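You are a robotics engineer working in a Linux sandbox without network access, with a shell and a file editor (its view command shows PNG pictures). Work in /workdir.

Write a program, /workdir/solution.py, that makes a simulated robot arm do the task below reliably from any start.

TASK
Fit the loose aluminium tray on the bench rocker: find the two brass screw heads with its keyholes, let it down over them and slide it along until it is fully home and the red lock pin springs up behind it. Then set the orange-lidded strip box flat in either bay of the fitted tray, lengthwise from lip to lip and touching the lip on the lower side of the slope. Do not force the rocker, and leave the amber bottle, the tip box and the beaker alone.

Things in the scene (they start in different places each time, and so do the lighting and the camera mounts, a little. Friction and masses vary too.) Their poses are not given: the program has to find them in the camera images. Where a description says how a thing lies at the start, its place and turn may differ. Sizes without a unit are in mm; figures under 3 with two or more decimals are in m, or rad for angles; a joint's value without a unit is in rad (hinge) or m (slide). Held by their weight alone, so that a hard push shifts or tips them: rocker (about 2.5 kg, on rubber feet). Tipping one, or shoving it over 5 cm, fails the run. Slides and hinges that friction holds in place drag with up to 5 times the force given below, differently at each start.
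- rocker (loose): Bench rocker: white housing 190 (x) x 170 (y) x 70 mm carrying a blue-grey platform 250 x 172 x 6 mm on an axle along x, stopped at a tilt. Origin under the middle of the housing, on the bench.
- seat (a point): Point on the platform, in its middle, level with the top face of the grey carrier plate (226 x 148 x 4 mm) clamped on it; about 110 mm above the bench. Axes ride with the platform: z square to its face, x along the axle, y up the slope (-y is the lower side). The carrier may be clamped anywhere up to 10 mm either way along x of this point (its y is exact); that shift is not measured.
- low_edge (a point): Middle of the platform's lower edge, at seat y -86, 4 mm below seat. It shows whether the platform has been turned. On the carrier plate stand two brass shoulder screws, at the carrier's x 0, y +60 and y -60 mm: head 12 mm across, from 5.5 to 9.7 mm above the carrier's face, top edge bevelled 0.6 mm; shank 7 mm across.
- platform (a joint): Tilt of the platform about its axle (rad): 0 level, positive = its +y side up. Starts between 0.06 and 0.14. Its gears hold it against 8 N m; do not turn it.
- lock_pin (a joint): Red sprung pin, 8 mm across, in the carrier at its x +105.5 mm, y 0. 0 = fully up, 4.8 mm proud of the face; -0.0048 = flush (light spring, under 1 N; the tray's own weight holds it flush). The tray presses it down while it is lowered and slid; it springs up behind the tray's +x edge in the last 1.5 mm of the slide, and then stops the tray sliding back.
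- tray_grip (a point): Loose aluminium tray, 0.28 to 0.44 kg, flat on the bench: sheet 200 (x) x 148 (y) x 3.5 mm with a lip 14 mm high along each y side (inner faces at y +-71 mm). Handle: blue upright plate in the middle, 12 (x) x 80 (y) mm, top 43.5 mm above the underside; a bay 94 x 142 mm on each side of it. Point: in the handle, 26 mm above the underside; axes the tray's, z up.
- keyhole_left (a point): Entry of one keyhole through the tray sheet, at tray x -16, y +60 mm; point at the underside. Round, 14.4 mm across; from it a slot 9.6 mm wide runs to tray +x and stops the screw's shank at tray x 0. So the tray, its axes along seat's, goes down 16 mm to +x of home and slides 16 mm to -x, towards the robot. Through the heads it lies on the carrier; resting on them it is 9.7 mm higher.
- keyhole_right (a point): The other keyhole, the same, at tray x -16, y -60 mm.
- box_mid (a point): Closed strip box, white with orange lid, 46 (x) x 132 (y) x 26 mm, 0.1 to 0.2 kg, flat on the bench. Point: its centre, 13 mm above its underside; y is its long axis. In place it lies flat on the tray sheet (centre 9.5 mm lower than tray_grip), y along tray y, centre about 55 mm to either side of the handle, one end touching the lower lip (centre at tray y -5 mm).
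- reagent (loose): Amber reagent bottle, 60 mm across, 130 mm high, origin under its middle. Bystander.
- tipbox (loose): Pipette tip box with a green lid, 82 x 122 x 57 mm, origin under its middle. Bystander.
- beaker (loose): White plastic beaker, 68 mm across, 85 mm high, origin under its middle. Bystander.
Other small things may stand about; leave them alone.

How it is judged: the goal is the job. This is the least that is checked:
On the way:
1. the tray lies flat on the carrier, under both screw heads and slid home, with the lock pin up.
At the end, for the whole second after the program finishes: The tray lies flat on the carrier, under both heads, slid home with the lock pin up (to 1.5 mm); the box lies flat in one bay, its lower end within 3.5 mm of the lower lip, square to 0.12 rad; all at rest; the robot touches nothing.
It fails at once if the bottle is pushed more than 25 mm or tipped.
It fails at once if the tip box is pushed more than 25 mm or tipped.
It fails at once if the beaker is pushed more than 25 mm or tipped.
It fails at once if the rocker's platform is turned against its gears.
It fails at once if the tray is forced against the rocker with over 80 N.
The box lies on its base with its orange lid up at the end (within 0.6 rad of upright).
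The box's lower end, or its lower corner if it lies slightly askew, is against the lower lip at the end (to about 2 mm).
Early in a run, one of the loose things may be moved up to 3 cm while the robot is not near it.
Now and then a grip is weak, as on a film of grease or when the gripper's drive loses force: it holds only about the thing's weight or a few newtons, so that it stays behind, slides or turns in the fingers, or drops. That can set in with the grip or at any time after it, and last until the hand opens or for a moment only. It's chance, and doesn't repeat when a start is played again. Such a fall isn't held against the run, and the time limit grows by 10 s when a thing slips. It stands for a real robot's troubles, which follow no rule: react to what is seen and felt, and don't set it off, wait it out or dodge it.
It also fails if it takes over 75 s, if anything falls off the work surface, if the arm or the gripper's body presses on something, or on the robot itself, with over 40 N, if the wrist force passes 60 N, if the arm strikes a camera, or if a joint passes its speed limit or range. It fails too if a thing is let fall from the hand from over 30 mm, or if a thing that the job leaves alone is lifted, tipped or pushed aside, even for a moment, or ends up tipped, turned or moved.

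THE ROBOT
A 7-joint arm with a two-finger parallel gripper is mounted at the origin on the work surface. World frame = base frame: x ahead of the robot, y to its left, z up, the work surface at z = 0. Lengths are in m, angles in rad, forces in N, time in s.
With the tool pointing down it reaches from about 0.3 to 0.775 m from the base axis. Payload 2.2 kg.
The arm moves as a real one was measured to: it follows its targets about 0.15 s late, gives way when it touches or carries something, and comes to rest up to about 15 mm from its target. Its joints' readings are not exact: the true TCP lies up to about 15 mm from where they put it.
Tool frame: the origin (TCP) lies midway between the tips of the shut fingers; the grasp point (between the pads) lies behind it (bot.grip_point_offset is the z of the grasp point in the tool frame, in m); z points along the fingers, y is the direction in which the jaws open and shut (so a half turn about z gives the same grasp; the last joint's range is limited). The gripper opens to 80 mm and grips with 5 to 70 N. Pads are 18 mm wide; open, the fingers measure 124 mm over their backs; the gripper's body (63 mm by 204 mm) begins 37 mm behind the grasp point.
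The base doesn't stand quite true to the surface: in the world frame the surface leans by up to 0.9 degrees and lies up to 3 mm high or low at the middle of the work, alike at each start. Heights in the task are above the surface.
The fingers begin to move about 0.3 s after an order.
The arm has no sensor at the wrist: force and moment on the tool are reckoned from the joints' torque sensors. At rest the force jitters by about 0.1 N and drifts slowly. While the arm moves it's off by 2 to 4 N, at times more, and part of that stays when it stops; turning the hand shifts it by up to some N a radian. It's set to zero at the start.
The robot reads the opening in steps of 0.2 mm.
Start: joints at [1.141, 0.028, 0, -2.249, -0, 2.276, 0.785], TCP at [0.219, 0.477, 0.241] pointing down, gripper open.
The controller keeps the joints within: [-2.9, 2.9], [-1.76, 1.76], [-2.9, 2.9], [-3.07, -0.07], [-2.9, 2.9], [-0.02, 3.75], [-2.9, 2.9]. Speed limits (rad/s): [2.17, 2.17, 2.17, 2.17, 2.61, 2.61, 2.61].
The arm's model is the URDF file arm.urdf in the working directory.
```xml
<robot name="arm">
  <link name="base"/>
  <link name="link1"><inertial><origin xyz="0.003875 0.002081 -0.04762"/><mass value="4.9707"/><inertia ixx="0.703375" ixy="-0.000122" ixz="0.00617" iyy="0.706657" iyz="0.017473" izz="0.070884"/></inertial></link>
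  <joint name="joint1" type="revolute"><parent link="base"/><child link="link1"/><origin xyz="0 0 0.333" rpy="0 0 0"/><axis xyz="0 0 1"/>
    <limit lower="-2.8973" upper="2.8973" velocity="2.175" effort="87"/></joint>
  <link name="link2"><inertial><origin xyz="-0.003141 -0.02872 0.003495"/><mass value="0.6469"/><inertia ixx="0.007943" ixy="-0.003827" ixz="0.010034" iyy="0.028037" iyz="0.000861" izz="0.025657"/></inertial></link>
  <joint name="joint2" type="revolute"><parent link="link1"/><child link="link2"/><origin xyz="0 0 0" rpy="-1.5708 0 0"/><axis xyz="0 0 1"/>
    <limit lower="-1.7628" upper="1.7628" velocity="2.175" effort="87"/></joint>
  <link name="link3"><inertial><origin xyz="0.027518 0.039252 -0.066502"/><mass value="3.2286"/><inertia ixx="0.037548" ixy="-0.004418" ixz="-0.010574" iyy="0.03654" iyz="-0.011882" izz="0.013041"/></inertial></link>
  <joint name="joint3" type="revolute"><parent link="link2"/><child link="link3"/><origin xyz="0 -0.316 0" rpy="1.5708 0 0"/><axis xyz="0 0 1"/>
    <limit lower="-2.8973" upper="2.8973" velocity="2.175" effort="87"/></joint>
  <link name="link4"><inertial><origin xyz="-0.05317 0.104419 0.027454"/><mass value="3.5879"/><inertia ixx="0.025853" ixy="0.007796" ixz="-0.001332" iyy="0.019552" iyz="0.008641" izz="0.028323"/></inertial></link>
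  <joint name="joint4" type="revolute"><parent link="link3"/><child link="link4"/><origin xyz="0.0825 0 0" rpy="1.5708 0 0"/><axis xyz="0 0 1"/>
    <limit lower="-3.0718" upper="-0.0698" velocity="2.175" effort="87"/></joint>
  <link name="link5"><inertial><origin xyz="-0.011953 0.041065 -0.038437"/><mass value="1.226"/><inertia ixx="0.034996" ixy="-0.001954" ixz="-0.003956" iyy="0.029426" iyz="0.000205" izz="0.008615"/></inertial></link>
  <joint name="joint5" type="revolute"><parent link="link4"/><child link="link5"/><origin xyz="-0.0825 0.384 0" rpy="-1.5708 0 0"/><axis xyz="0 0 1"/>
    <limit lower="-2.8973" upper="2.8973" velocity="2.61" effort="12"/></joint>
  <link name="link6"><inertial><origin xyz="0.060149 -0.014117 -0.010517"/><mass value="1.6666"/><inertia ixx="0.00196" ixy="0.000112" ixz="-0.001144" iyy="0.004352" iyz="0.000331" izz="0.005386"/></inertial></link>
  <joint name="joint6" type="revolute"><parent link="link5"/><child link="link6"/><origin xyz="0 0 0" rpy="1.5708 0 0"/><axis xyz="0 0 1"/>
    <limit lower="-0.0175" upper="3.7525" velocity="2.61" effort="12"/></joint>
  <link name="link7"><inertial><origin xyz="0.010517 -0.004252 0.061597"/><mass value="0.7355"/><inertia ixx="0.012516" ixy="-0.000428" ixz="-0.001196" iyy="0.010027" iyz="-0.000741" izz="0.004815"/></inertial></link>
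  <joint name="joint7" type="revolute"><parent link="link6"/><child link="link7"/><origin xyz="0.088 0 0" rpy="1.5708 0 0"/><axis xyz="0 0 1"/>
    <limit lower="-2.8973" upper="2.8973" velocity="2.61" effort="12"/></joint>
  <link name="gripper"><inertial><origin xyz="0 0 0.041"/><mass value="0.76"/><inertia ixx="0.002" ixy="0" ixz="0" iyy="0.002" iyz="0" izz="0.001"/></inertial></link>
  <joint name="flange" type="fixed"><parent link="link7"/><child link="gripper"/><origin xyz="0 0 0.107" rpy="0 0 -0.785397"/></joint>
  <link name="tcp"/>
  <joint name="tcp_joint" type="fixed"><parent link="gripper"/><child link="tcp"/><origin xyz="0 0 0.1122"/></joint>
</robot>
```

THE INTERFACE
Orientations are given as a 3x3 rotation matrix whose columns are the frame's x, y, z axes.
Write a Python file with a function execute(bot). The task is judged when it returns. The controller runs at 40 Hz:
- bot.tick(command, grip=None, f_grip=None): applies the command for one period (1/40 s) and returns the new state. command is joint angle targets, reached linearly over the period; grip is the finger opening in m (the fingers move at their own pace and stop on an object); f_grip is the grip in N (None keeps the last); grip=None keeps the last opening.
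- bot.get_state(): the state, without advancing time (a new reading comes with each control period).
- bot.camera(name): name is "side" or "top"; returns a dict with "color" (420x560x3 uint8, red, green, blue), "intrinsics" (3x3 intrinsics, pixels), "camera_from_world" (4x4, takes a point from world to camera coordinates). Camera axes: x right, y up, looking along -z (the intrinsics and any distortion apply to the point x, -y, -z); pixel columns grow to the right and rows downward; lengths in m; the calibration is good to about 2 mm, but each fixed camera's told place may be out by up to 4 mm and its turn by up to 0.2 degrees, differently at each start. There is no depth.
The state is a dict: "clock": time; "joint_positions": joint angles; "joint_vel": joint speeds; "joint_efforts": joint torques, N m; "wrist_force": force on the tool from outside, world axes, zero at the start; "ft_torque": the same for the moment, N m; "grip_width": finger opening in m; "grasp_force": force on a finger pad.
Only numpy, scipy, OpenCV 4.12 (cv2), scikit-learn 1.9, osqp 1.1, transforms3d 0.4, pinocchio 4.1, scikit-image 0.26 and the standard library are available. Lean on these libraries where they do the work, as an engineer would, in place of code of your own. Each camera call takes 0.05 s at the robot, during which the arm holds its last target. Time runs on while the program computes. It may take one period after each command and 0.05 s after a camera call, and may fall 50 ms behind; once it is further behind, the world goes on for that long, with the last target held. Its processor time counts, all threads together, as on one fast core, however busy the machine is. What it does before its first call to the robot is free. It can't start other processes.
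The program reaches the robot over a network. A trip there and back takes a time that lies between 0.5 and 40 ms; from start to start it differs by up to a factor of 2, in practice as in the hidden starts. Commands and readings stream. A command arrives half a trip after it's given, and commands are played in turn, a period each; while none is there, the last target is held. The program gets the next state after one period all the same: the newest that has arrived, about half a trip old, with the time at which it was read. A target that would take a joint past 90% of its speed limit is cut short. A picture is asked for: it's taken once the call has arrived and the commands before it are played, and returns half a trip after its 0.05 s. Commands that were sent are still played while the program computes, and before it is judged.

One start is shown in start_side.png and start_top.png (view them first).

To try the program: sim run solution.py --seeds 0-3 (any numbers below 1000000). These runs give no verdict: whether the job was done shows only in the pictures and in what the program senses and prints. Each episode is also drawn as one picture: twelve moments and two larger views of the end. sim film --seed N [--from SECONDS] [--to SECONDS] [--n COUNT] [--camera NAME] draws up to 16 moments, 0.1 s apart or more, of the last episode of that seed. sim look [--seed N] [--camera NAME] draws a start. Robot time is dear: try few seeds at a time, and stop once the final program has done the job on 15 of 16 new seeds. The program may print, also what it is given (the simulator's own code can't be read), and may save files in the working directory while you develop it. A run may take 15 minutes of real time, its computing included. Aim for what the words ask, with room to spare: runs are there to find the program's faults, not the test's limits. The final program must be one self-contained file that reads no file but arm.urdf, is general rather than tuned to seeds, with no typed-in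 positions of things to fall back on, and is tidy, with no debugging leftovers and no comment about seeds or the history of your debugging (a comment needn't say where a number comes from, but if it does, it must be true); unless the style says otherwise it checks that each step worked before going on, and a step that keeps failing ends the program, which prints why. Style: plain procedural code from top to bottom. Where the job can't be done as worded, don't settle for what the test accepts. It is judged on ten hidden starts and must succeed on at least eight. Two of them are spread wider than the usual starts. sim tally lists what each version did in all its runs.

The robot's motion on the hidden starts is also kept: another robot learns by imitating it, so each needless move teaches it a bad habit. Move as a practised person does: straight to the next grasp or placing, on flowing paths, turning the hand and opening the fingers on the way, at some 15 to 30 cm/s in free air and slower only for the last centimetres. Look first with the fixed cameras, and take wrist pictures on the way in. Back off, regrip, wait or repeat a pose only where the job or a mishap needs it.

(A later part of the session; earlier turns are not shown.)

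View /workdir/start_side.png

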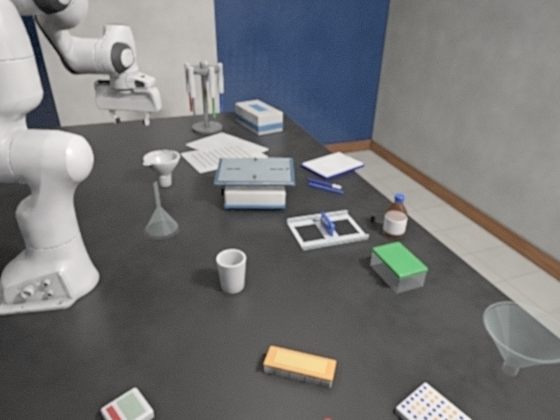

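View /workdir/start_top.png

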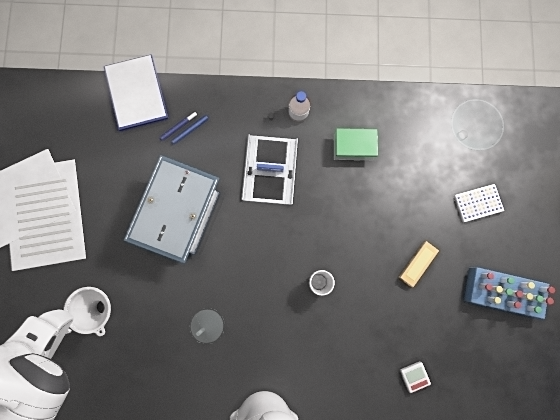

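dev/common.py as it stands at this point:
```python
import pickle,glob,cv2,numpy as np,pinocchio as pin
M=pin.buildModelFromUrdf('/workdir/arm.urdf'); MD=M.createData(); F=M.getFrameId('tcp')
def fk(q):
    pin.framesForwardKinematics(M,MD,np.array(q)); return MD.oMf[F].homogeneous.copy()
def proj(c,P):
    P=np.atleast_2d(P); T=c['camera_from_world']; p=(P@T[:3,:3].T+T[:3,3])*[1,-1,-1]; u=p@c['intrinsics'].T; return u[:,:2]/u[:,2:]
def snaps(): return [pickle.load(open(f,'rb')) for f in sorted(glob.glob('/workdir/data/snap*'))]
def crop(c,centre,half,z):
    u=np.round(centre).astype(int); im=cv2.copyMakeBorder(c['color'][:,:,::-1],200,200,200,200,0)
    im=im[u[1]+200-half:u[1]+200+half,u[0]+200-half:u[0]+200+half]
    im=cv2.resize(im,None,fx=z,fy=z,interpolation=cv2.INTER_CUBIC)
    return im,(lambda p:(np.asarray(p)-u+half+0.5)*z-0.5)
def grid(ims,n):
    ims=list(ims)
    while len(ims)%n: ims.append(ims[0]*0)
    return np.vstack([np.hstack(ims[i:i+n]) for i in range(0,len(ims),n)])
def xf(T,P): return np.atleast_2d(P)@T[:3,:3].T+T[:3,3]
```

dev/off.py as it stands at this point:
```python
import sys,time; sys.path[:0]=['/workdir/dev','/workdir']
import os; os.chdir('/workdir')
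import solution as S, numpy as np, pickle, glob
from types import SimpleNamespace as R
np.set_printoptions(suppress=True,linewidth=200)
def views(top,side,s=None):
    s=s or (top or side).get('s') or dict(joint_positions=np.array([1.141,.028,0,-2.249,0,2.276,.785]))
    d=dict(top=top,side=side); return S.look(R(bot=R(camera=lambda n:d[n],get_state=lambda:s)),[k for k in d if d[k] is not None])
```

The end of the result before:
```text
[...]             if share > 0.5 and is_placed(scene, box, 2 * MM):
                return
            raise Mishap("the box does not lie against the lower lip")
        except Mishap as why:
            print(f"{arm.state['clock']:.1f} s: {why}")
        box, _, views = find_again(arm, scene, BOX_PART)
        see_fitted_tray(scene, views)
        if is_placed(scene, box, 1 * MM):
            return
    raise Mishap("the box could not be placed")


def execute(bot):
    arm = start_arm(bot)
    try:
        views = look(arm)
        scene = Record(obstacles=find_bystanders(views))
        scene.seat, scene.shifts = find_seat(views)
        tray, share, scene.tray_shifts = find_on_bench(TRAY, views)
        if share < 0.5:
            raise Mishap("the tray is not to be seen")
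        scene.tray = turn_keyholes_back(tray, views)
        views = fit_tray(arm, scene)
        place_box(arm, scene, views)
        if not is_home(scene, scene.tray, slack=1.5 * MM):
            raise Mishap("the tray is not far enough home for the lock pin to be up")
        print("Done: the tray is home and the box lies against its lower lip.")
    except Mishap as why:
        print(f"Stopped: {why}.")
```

```bash
cd /workdir/dev; cat > t26.py <<'E'
from common import *; from off import *
q0=np.array([1.141,.028,0,-2.249,0,2.276,.785])
for k,sn in enumerate(snaps()):
    v=views(*sn[:2]) if isinstance(sn,(list,tuple)) else views(sn['top'],sn['side'])
    sc=S.Record(obstacles=S.find_bystanders(v)); sc.seat,sc.shifts=S.find_seat(v)
    t=S.turn_keyholes_back(S.find_on_bench(S.TRAY,v)[0],v); b,sb,_=S.find_on_bench(S.BOX,v)
    arm=S.Record(goal=S.hand_pose(q0).copy())
    p,o,g=S.choose_grasp(arm,sc,S.TRAY_PART,t,sc.seat); r=min(S.clearance(S.above(p,t,h),o,sc.obstacles) for h in np.arange(0,.15,.01))
    arm.goal=sc.seat@g
    bay=min((S.pose((x,0,S.SHEET)) for x in (-S.BAY,S.BAY)),key=lambda T:abs(np.linalg.norm((sc.seat@T)[:2,3])-.5))
    p2,o2,g2=S.choose_grasp(arm,sc,S.BOX_PART,b,sc.seat@bay); r2=min(S.clearance(S.above(p2,b,h),o2,sc.obstacles) for h in np.arange(0,.125,.01))
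    print(k,'tray yaw %.2f open %d room %d'%(S.heading(t),o*1e3,r*1e3),' box share %.2f open %d shift %d lean %.2f room %d'%(sb,o2*1e3,g2[1,3]*1e3,np.arccos(g2[2,2]),r2*1e3),b[:2,3].round(2))
E
python t26.py
```

```text
0 tray yaw -0.47 open 62 room 59  box share 1.00 open 66 shift 20 lean 0.20 room 18 [ 0.43 -0.29]
1 tray yaw 0.43 open 62 room 13  box share 1.00 open 66 shift 0 lean 0.20 room 28 [ 0.63 -0.25]
2 tray yaw -0.38 open 62 room 22  box share 1.00 open 66 shift 0 lean 0.20 room 150 [ 0.46 -0.42]
3 tray yaw 0.04 open 62 room 69  box share 1.00 open 66 shift 0 lean 0.20 room 51 [ 0.59 -0.33]
4 tray yaw 0.16 open 62 room 105  box share 1.00 open 66 shift 0 lean 0.20 room 28 [ 0.6  -0.31]
5 tray yaw 0.50 open 62 room 95  box share 1.00 open 66 shift 0 lean 0.20 room 124 [ 0.45 -0.45]
6 tray yaw -0.02 open 62 room 18  box share 1.00 open 66 shift 0 lean 0.20 room 56 [ 0.38 -0.38]
7 tray yaw -0.03 open 62 room 40  box share 1.00 open 66 shift 0 lean 0.20 room 37 [ 0.4  -0.29]
8 tray yaw -0.06 open 62 room 105  box share 1.00 open 66 shift 0 lean 0.20 room 129 [ 0.43 -0.38]
9 tray yaw -0.37 open 62 room 47  box share 1.00 open 66 shift 50 lean 0.35 room 17 [ 0.4  -0.21]
10 tray yaw 0.45 open 62 room 29  box share 1.00 open 66 shift 0 lean 0.20 room 28 [ 0.45 -0.34]
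11 tray yaw 0.36 open 62 room 72  box share 1.00 open 66 shift 0 lean 0.20 room 44 [ 0.35 -0.25]
12 tray yaw 0.12 open 62 room 21  box share 1.00 open 66 shift 40 lean 0.20 room 18 [ 0.58 -0.34]
13 tray yaw 0.48 open 62 room 101  box share 1.00 open 66 shift 0 lean 0.20 room 94 [ 0.49 -0.41]
14 tray yaw 0.07 open 62 room 41  box share 1.00 open 66 shift 0 lean 0.20 room 202 [ 0.43 -0.47]
15 tray yaw 0.48 open 62 room 83  box share 1.00 open 66 shift 0 lean 0.20 room 98 [ 0.5  -0.41]
16 tray yaw -0.48 open 62 room 146  box share 1.00 open 66 shift 20 lean 0.20 room 20 [ 0.41 -0.28]
17 tray yaw 0.30 open 62 room 68  box share 0.83 open 66 shift 0 lean 0.20 room 97 [ 0.43 -0.42]
18 tray yaw -0.38 open 62 room 173  box share 1.00 open 80 shift 0 lean 0.20 room 14 [ 0.41 -0.37]
19 tray yaw 0.42 open 62 room 37  box share 1.00 open 66 shift 0 lean 0.20 room 34 [ 0.57 -0.32]
20 tray yaw 0.18 open 62 room 62  box share 1.00 open 66 shift 0 lean 0.20 room 111 [ 0.5  -0.37]
21 tray yaw -0.05 open 62 room 85  box share 1.00 open 66 shift 0 lean 0.20 room 24 [ 0.54 -0.3 ]
22 tray yaw 0.05 open 62 room 36  box share 1.00 open 66 shift 0 lean 0.20 room 22 [ 0.53 -0.36]
23 tray yaw -0.03 open 62 room 73  box share 1.00 open 66 shift 50 lean 0.20 room 17 [ 0.47 -0.3 ]
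24 tray yaw 0.32 open 62 room 73  box share 1.00 open 66 shift 0 lean 0.20 room 114 [ 0.46 -0.41]
25 tray yaw -0.27 open 62 room 21  box share 1.00 open 66 shift 0 lean 0.20 room 49 [ 0.55 -0.32]
26 tray yaw 0.44 open 62 room 79  box share 1.00 open 66 shift 0 lean 0.20 room 163 [ 0.38 -0.33]
27 tray yaw -0.33 open 62 room 29  box share 1.00 open 66 shift 0 lean 0.20 room 56 [ 0.39 -0.26]
28 tray yaw 0.29 open 62 room 102  box share 1.00 open 66 shift 0 lean 0.20 room 71 [ 0.44 -0.39]
29 tray yaw -0.26 open 62 room 83  box share 1.00 open 66 shift 0 lean 0.20 room 50 [ 0.43 -0.3 ]
30 tray yaw 0.09 open 62 room 39  box share 1.00 open 66 shift 0 lean 0.20 room 101 [ 0.38 -0.4 ]
31 tray yaw -0.20 open 62 room 39  box share 1.00 open 66 shift 0 lean 0.20 room 60 [ 0.55 -0.35]
32 tray yaw -0.04 open 62 room 75  box share 1.00 open 66 shift 50 lean 0.50 room 11 [ 0.42 -0.29]
33 tray yaw 0.01 open 62 room 25  box share 1.00 open 66 shift 0 lean 0.20 room 83 [ 0.47 -0.31]
34 tray yaw 0.41 open 62 room 75  box share 1.00 open 66 shift 20 lean 0.20 room 17 [ 0.62 -0.36]
35 tray yaw 0.46 open 62 room 90  box share 1.00 open 66 shift 0 lean 0.20 room 67 [ 0.54 -0.36]
36 tray yaw -0.36 open 62 room 116  box share 1.00 open 66 shift 0 lean 0.20 room 121 [ 0.51 -0.44]
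37 tray yaw -0.39 open 62 room 98  box share 1.00 open 66 shift 50 lean 0.20 room 21 [ 0.51 -0.24]
38 tray yaw -0.02 open 62 room 78  box share 1.00 open 66 shift 0 lean 0.20 room 22 [ 0.46 -0.26]
39 tray yaw 0.17 open 62 room 38  box share 1.00 open 66 shift 0 lean 0.20 room 119 [ 0.55 -0.42]
```

```bash
cd /workdir; sim run solution.py --seeds 100-103
```

```text
seed 100: ran (26.69 s, 0.17 s of it while the program computed)
  peaks (forces smoothed over 0.04 s; joint_speed as a share of its limit): {'wrist_N': 7.56, 'joint_speed': 0.3}
  printed:
    Done: the tray is home and the box lies against its lower lip.
seed 101: ran (25.59 s, 0.16 s of it while the program computed)
  peaks (forces smoothed over 0.04 s; joint_speed as a share of its limit): {'wrist_N': 7.27, 'joint_speed': 0.33}
  printed:
    Done: the tray is home and the box lies against its lower lip.
seed 102: ran (26.02 s, 0.19 s of it while the program computed)
  peaks (forces smoothed over 0.04 s; joint_speed as a share of its limit): {'wrist_N': 7.6, 'joint_speed': 0.29}
  printed:
    Done: the tray is home and the box lies against its lower lip.
seed 103: ran (24.96 s, 0.23 s of it while the program computed)
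  peaks (forces smoothed over 0.04 s; joint_speed as a share of its limit): {'wrist_N': 8.35, 'joint_speed': 0.29}
  printed:
    Done: the tray is home and the box lies against its lower lip.
seed 100 drawn, picture: /workdir/pics/film_88_100.png
seed 101 drawn, picture: /workdir/pics/film_88_101.png
seed 102 drawn, picture: /workdir/pics/film_88_102.png
seed 103 drawn, picture: /workdir/pics/film_88_103.png
4 run
```

View /workdir/pics/film_88_100.png

```bash
cd /workdir; sim run solution.py --seeds 104-109 | grep -v drawn
```

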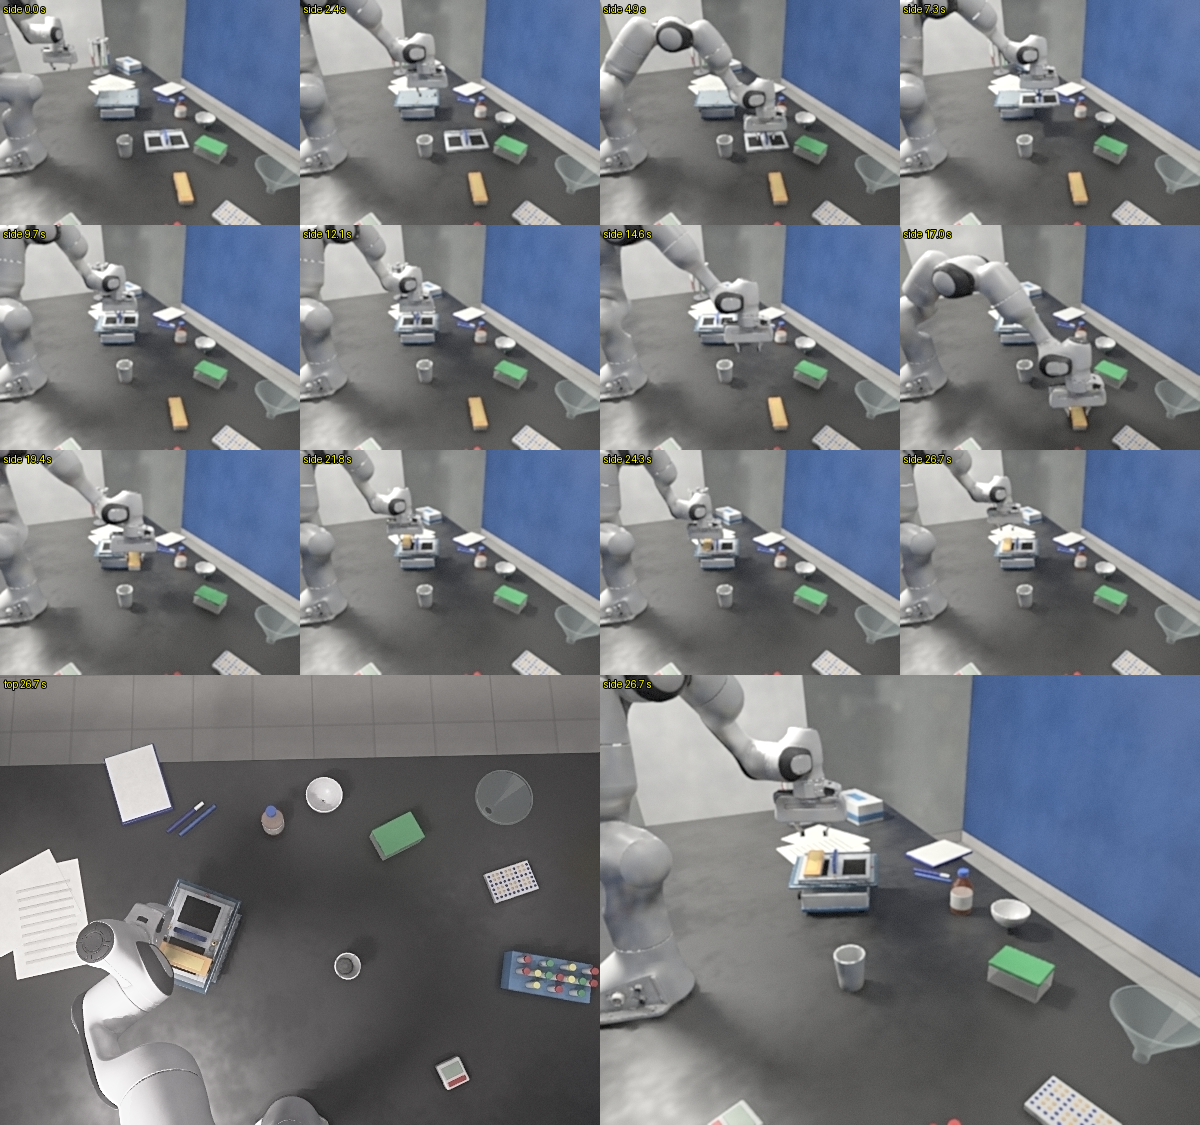

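```text
seed 104: ran (25.42 s, 0.17 s of it while the program computed)
  peaks (forces smoothed over 0.04 s; joint_speed as a share of its limit): {'wrist_N': 7.28, 'joint_speed': 0.34}
  printed:
    Done: the tray is home and the box lies against its lower lip.
seed 105: ran (28.14 s, 0.17 s of it while the program computed)
  peaks (forces smoothed over 0.04 s; joint_speed as a share of its limit): {'wrist_N': 8.13, 'joint_speed': 0.3}
  printed:
    Done: the tray is home and the box lies against its lower lip.
seed 106: ran (24.38 s, 0.2 s of it while the program computed)
  peaks (forces smoothed over 0.04 s; joint_speed as a share of its limit): {'wrist_N': 8.03, 'joint_speed': 0.36}
  printed:
    Done: the tray is home and the box lies against its lower lip.
seed 107: ran (25.53 s, 0.17 s of it while the program computed)
  peaks (forces smoothed over 0.04 s; joint_speed as a share of its limit): {'wrist_N': 7.68, 'joint_speed': 0.34}
  printed:
    Done: the tray is home and the box lies against its lower lip.
seed 108: ran (25.37 s, 0.16 s of it while the program computed)
  peaks (forces smoothed over 0.04 s; joint_speed as a share of its limit): {'wrist_N': 7.84, 'joint_speed': 0.28}
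  printed:
    Done: the tray is home and the box lies against its lower lip.
seed 109: ran (25.27 s, 0.23 s of it while the program computed)
  peaks (forces smoothed over 0.04 s; joint_speed as a share of its limit): {'wrist_N': 7.63, 'joint_speed': 0.38}
  printed:
    Done: the tray is home and the box lies against its lower lip.
6 run
```

```bash
cd /workdir; sim run solution.py --seeds 110-115 | grep -v drawn; sim tally; python - <<'E'
import cv2,glob,numpy as np
T=[];Sd=[]
for s in range(100,116):
    im=cv2.imread(sorted(glob.glob(f'/workdir/pics/film_*_{s}.png'))[-1]); top=im[675:,:600]; side=im[675:,600:]
    for src,out,h in ((top,T,62),(side,Sd,62)):
        f=src.astype(int); m=(2*(f[...,2]-f[...,0])>130)&(f[...,1]>130)
        n,l,st,c=cv2.connectedComponentsWithStats(m.astype(np.uint8)); k=1+st[1:,4].argmax(); x,y=c[k].astype(int)
        p=cv2.copyMakeBorder(src,99,99,99,99,0)[y+99-h-(15 if src is top else 0):y+99+h-(15 if src is top else 0),x+99-h:x+99+h]
        p=cv2.resize(p,None,fx=3.2,fy=3.2,interpolation=cv2.INTER_CUBIC); cv2.putText(p,str(s),(5,22),0,.7,(0,255,255),2); out.append(p)
for n,A in (('a',T),('b',Sd)): cv2.imwrite(f'/tmp/{n}.png',np.vstack([np.hstack(A[i:i+4]) for i in range(0,16,4)]))
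E
```

View /tmp/a.png

View /tmp/b.png

```text
seed 110: ran (26.22 s, 0.21 s of it while the program computed)
  peaks (forces smoothed over 0.04 s; joint_speed as a share of its limit): {'wrist_N': 6.64, 'joint_speed': 0.33}
  printed:
    Done: the tray is home and the box lies against its lower lip.
seed 111: ran (24.67 s, 0.14 s of it while the program computed)
  peaks (forces smoothed over 0.04 s; joint_speed as a share of its limit): {'wrist_N': 7.24, 'joint_speed': 0.44}
  printed:
    Done: the tray is home and the box lies against its lower lip.
seed 112: ran (25.36 s, 0.19 s of it while the program computed)
  peaks (forces smoothed over 0.04 s; joint_speed as a share of its limit): {'wrist_N': 7.81, 'joint_speed': 0.33}
  printed:
    Done: the tray is home and the box lies against its lower lip.
seed 113: ran (25.83 s, 0.23 s of it while the program computed)
  peaks (forces smoothed over 0.04 s; joint_speed as a share of its limit): {'wrist_N': 7.78, 'joint_speed': 0.35}
  printed:
    Done: the tray is home and the box lies against its lower lip.
seed 114: ran (31.02 s, 0.57 s of it while the program computed)
  peaks (forces smoothed over 0.04 s; joint_speed as a share of its limit): {'wrist_N': 6.76, 'joint_speed': 0.4}
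  printed:
    Done: the tray is home and the box lies against its lower lip.
seed 115: ran (25.47 s, 0.33 s of it while the program computed)
  peaks (forces smoothed over 0.04 s; joint_speed as a share of its limit): {'wrist_N': 7.36, 'joint_speed': 0.3}
  printed:
    Done: the tray is home and the box lies against its lower lip.
6 run
version 1, dev/snap.py: 2 runs, on seeds 0-1; peak wrist force 0 N, highest fall 0 mm, largest shift of a thing to be left alone 0 mm
version 2, dev/snap.py: 38 runs, on seeds 2-39; peak wrist force 0 N, highest fall 0 mm, largest shift of a thing to be left alone 0 mm
version 3, dev/ident.py: 1 runs, on seeds 3; peak wrist force 2 N, highest fall 0 mm, largest shift of a thing to be left alone 0 mm
version 4, dev/exp1.py: 3 runs, on seeds 3-5; peak wrist force 6 N, highest fall 0 mm, largest shift of a thing to be left alone 0 mm
version 5, dev/run.py: 31 runs, on seeds 3-22,27-30; peak wrist force 42 N, highest fall 7 mm, largest shift of a thing to be left alone 44 mm
version 6, dev/cal.py: 3 runs, on seeds 6-8; peak wrist force 5 N, highest fall 0 mm, largest shift of a thing to be left alone 0 mm
version 7, dev/inject.py: 3 runs, on seeds 22-24; peak wrist force 11 N, highest fall 123 mm, largest shift of a thing to be left alone 5 mm
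version 8, dev/inject.py: 2 runs, on seeds 25-26; peak wrist force 15 N, highest fall 30 mm, largest shift of a thing to be left alone 0 mm
version 9, dev/inject.py: 1 runs, on seeds 27; peak wrist force 7 N, highest fall 1 mm, largest shift of a thing to be left alone 0 mm
version 10, solution.py as it stands: 16 runs, on seeds 100-115; peak wrist force 8 N, highest fall 0 mm, largest shift of a thing to be left alone 0 mm
```

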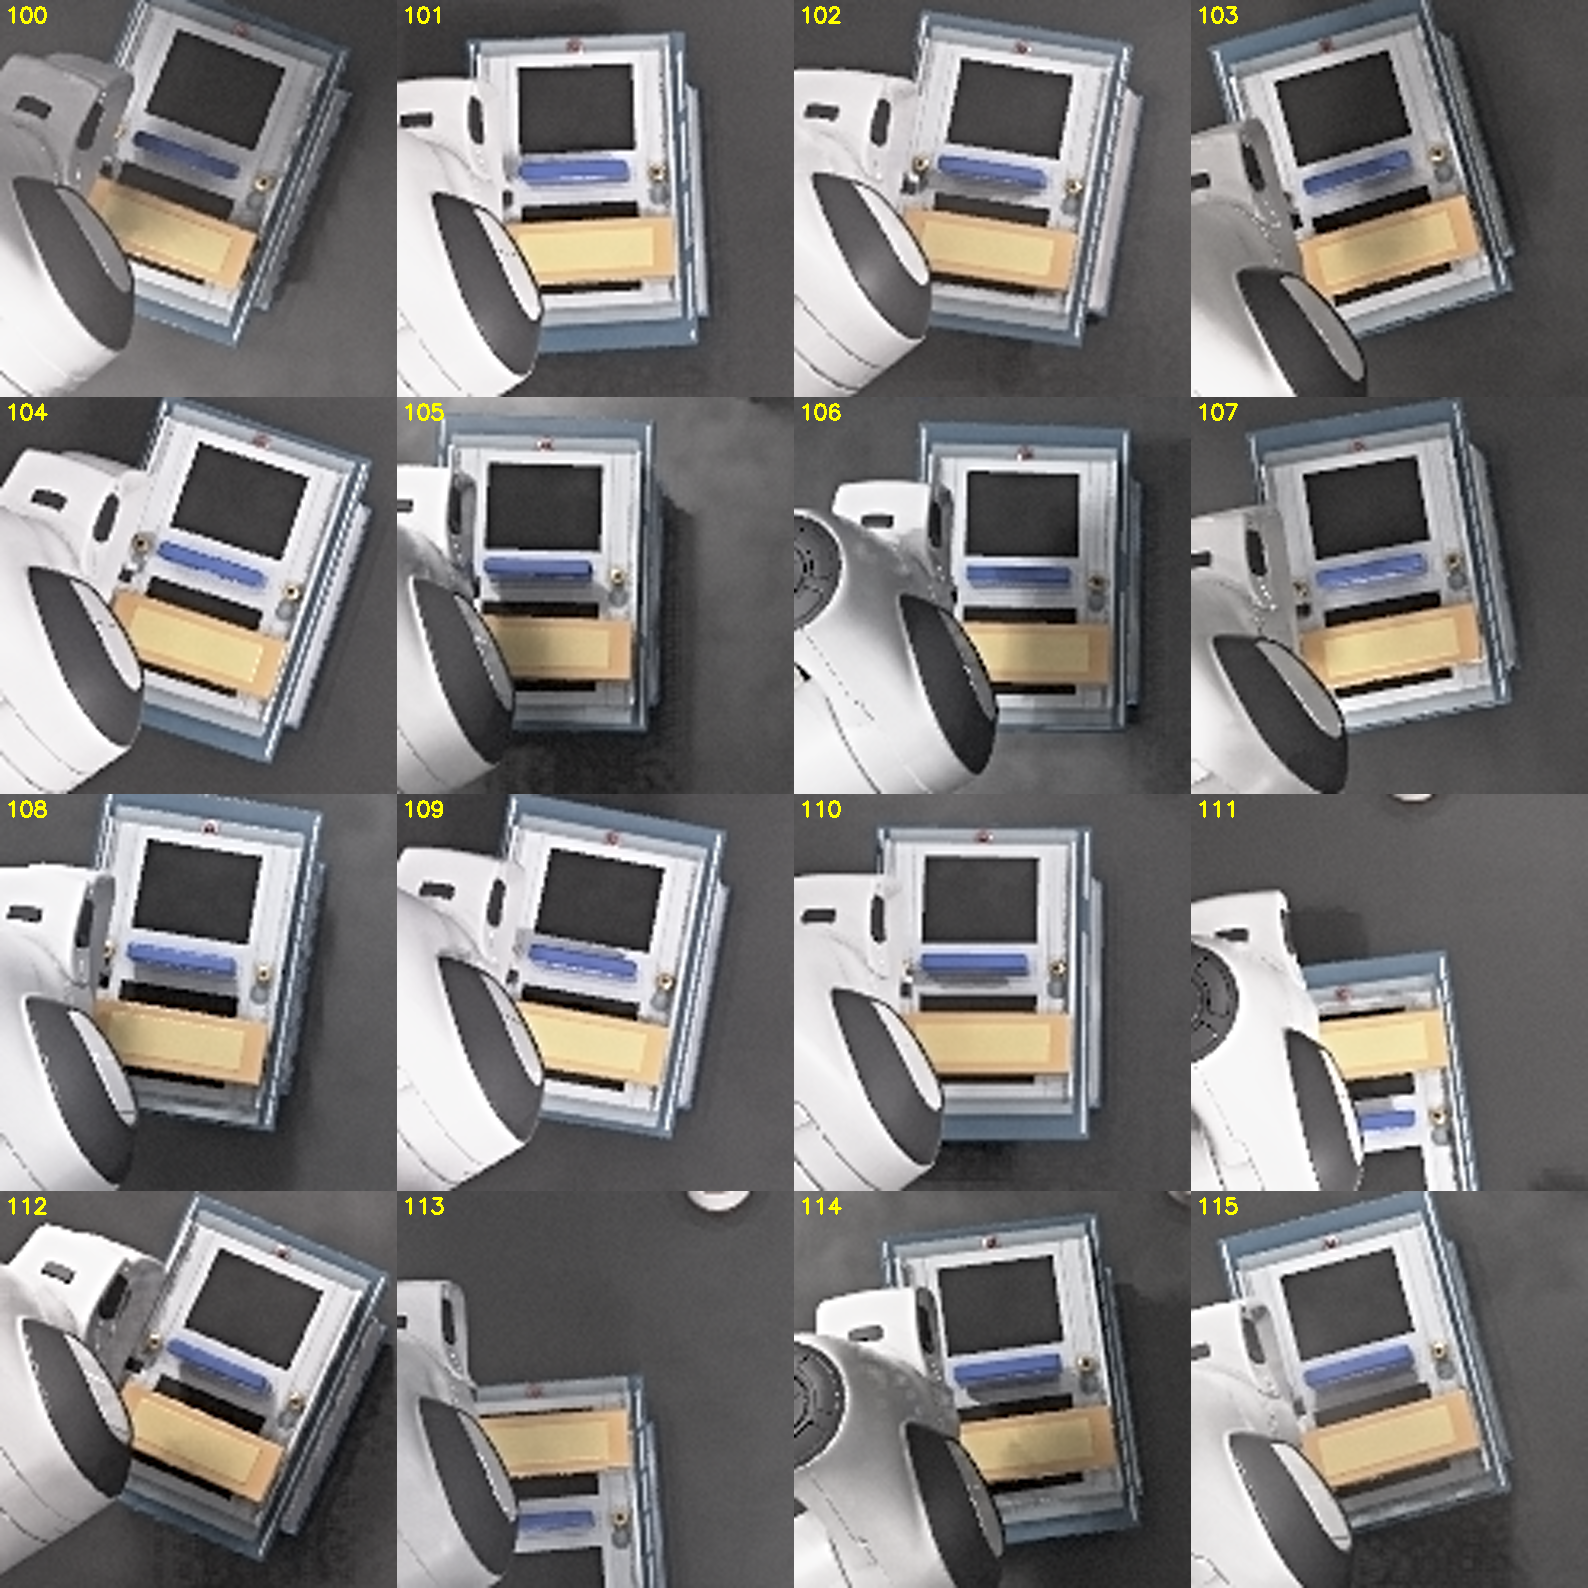

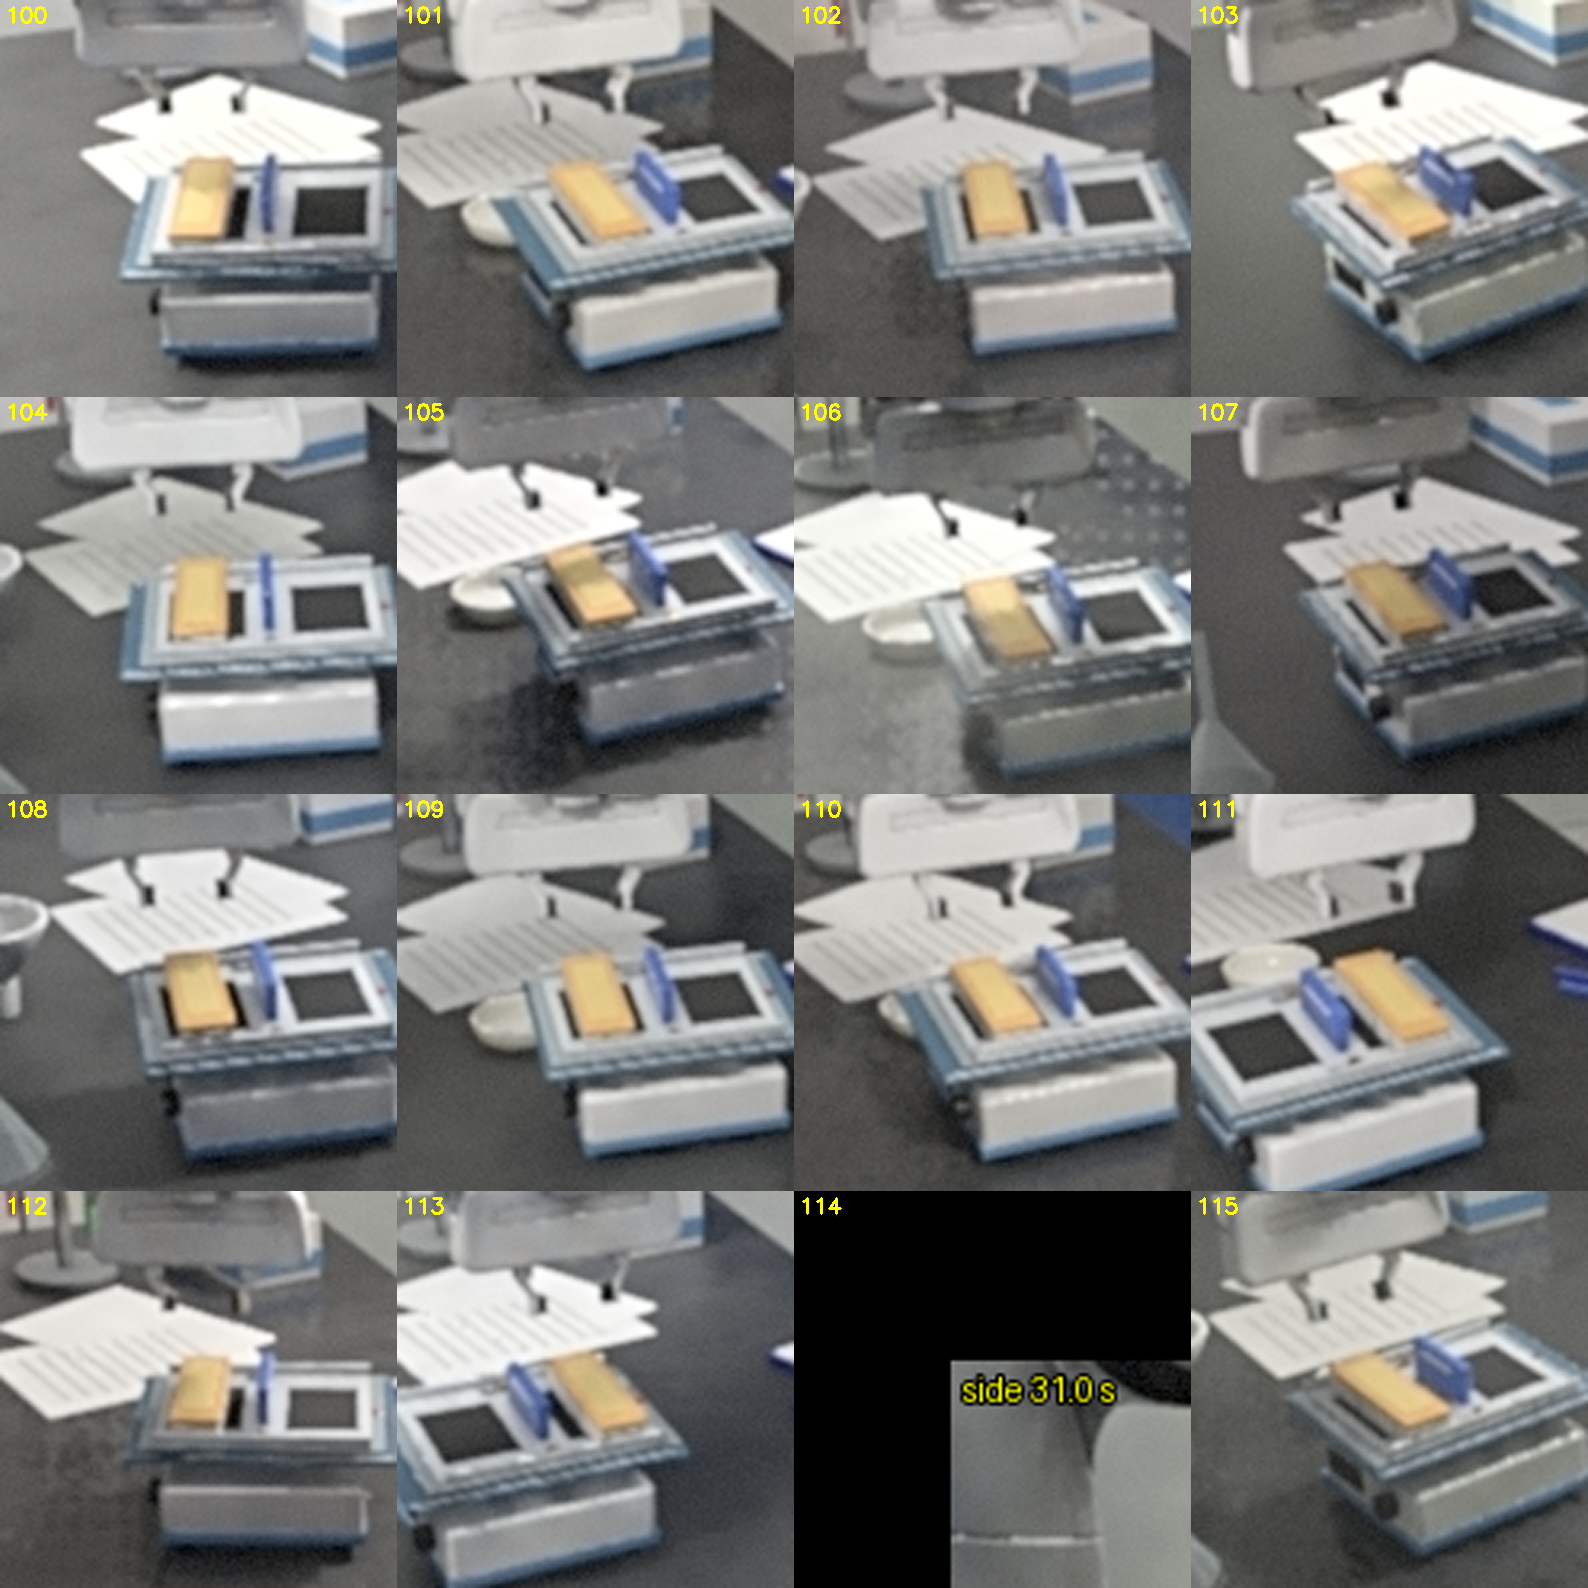

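```bash
cd /workdir; sim film --seed 114 --from 7 --to 31 --n 16 --camera side; sim film --seed 105 --from 7 --to 28 --n 16 --camera side; sed -n 1,60p solution.py | head -5; grep -n "seed\|debug" -i solution.py; wc -l solution.py
```

```text
picture: /workdir/pics/part_4_114.png
picture: /workdir/pics/part_5_105.png
"""Fit the tray on the rocker, then set the strip box in it against the lower lip.

Poses are 4x4 matrices in the world frame. The origin of a part is under its middle;
that of the carrier is in the middle of its top face. The hand frame lies at the grasp
point, x along the jaws' travel and z up the fingers, so it is upright when a part is.
826 solution.py
```

View /workdir/pics/part_4_114.png

View /workdir/pics/part_5_105.png

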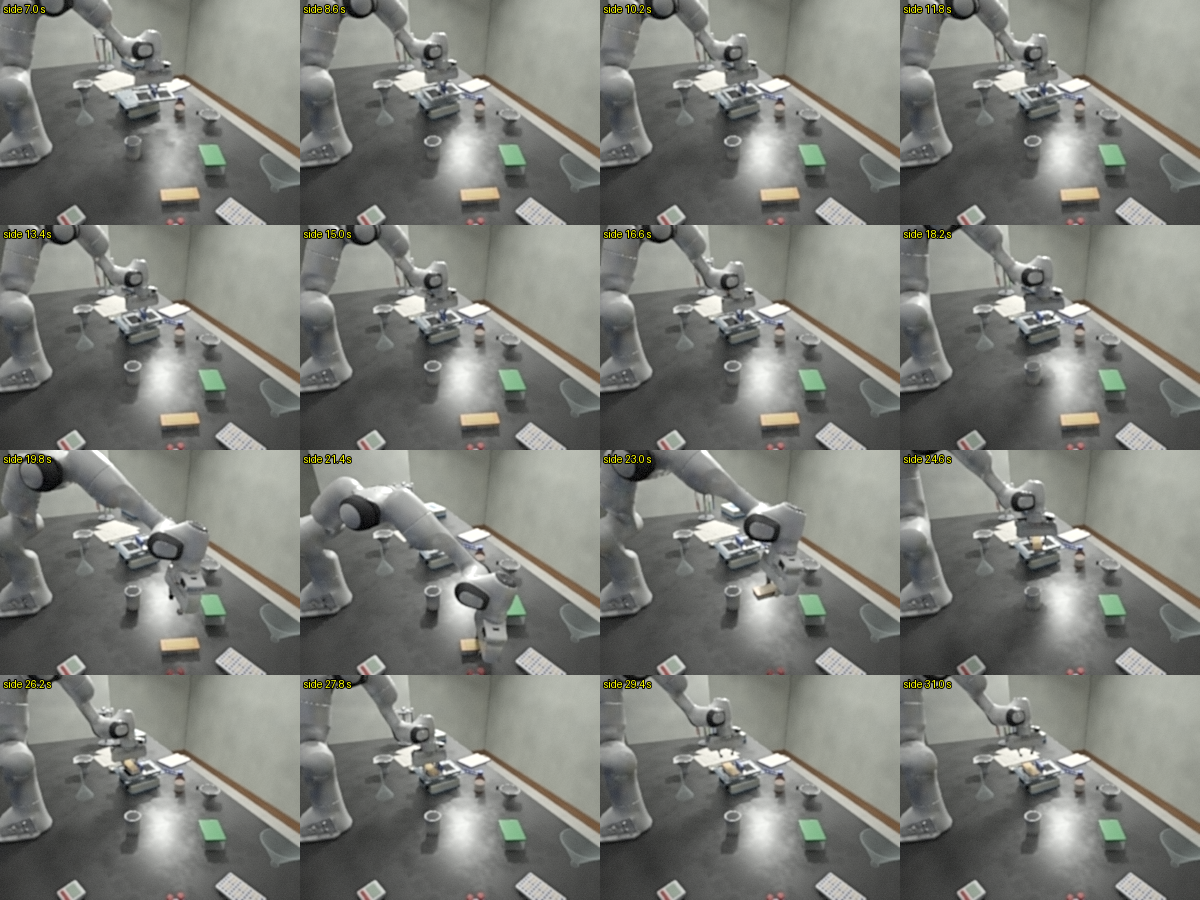

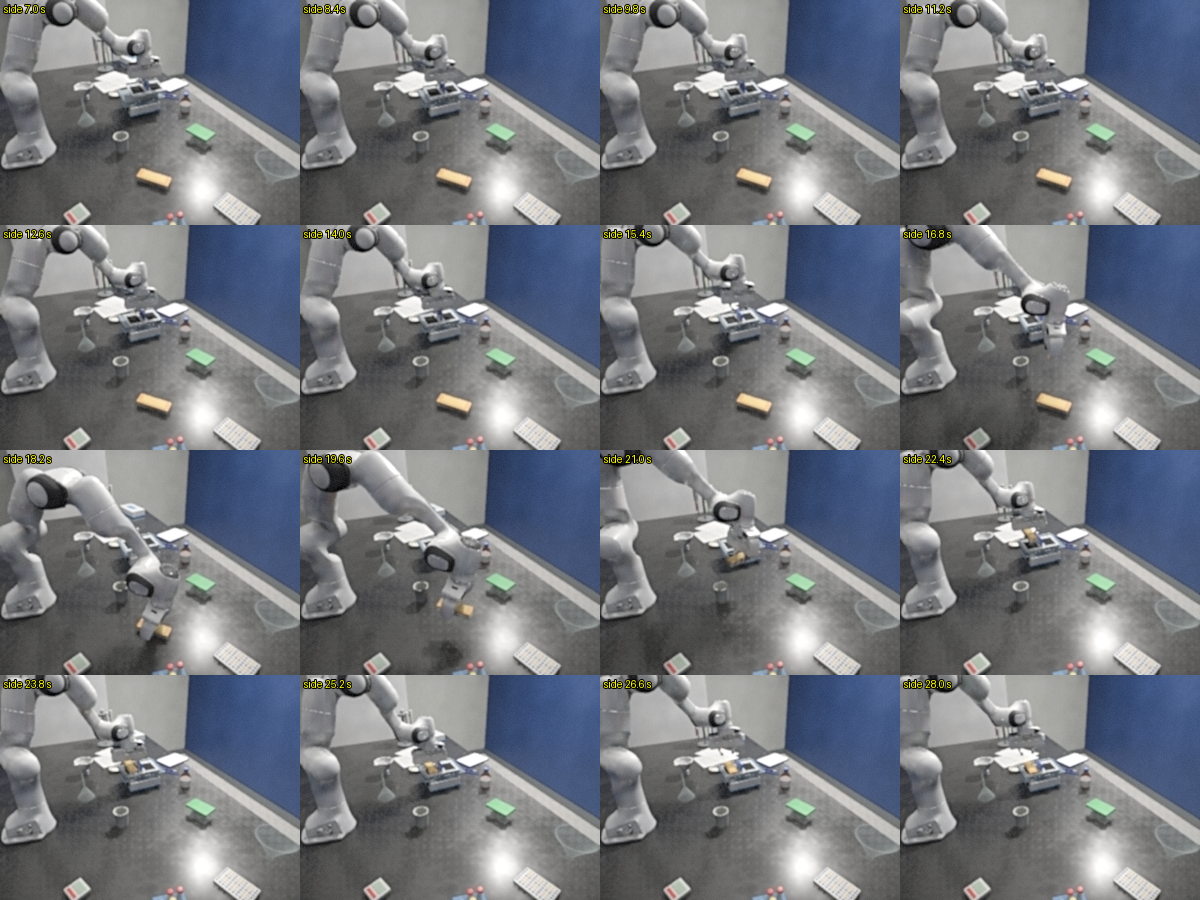

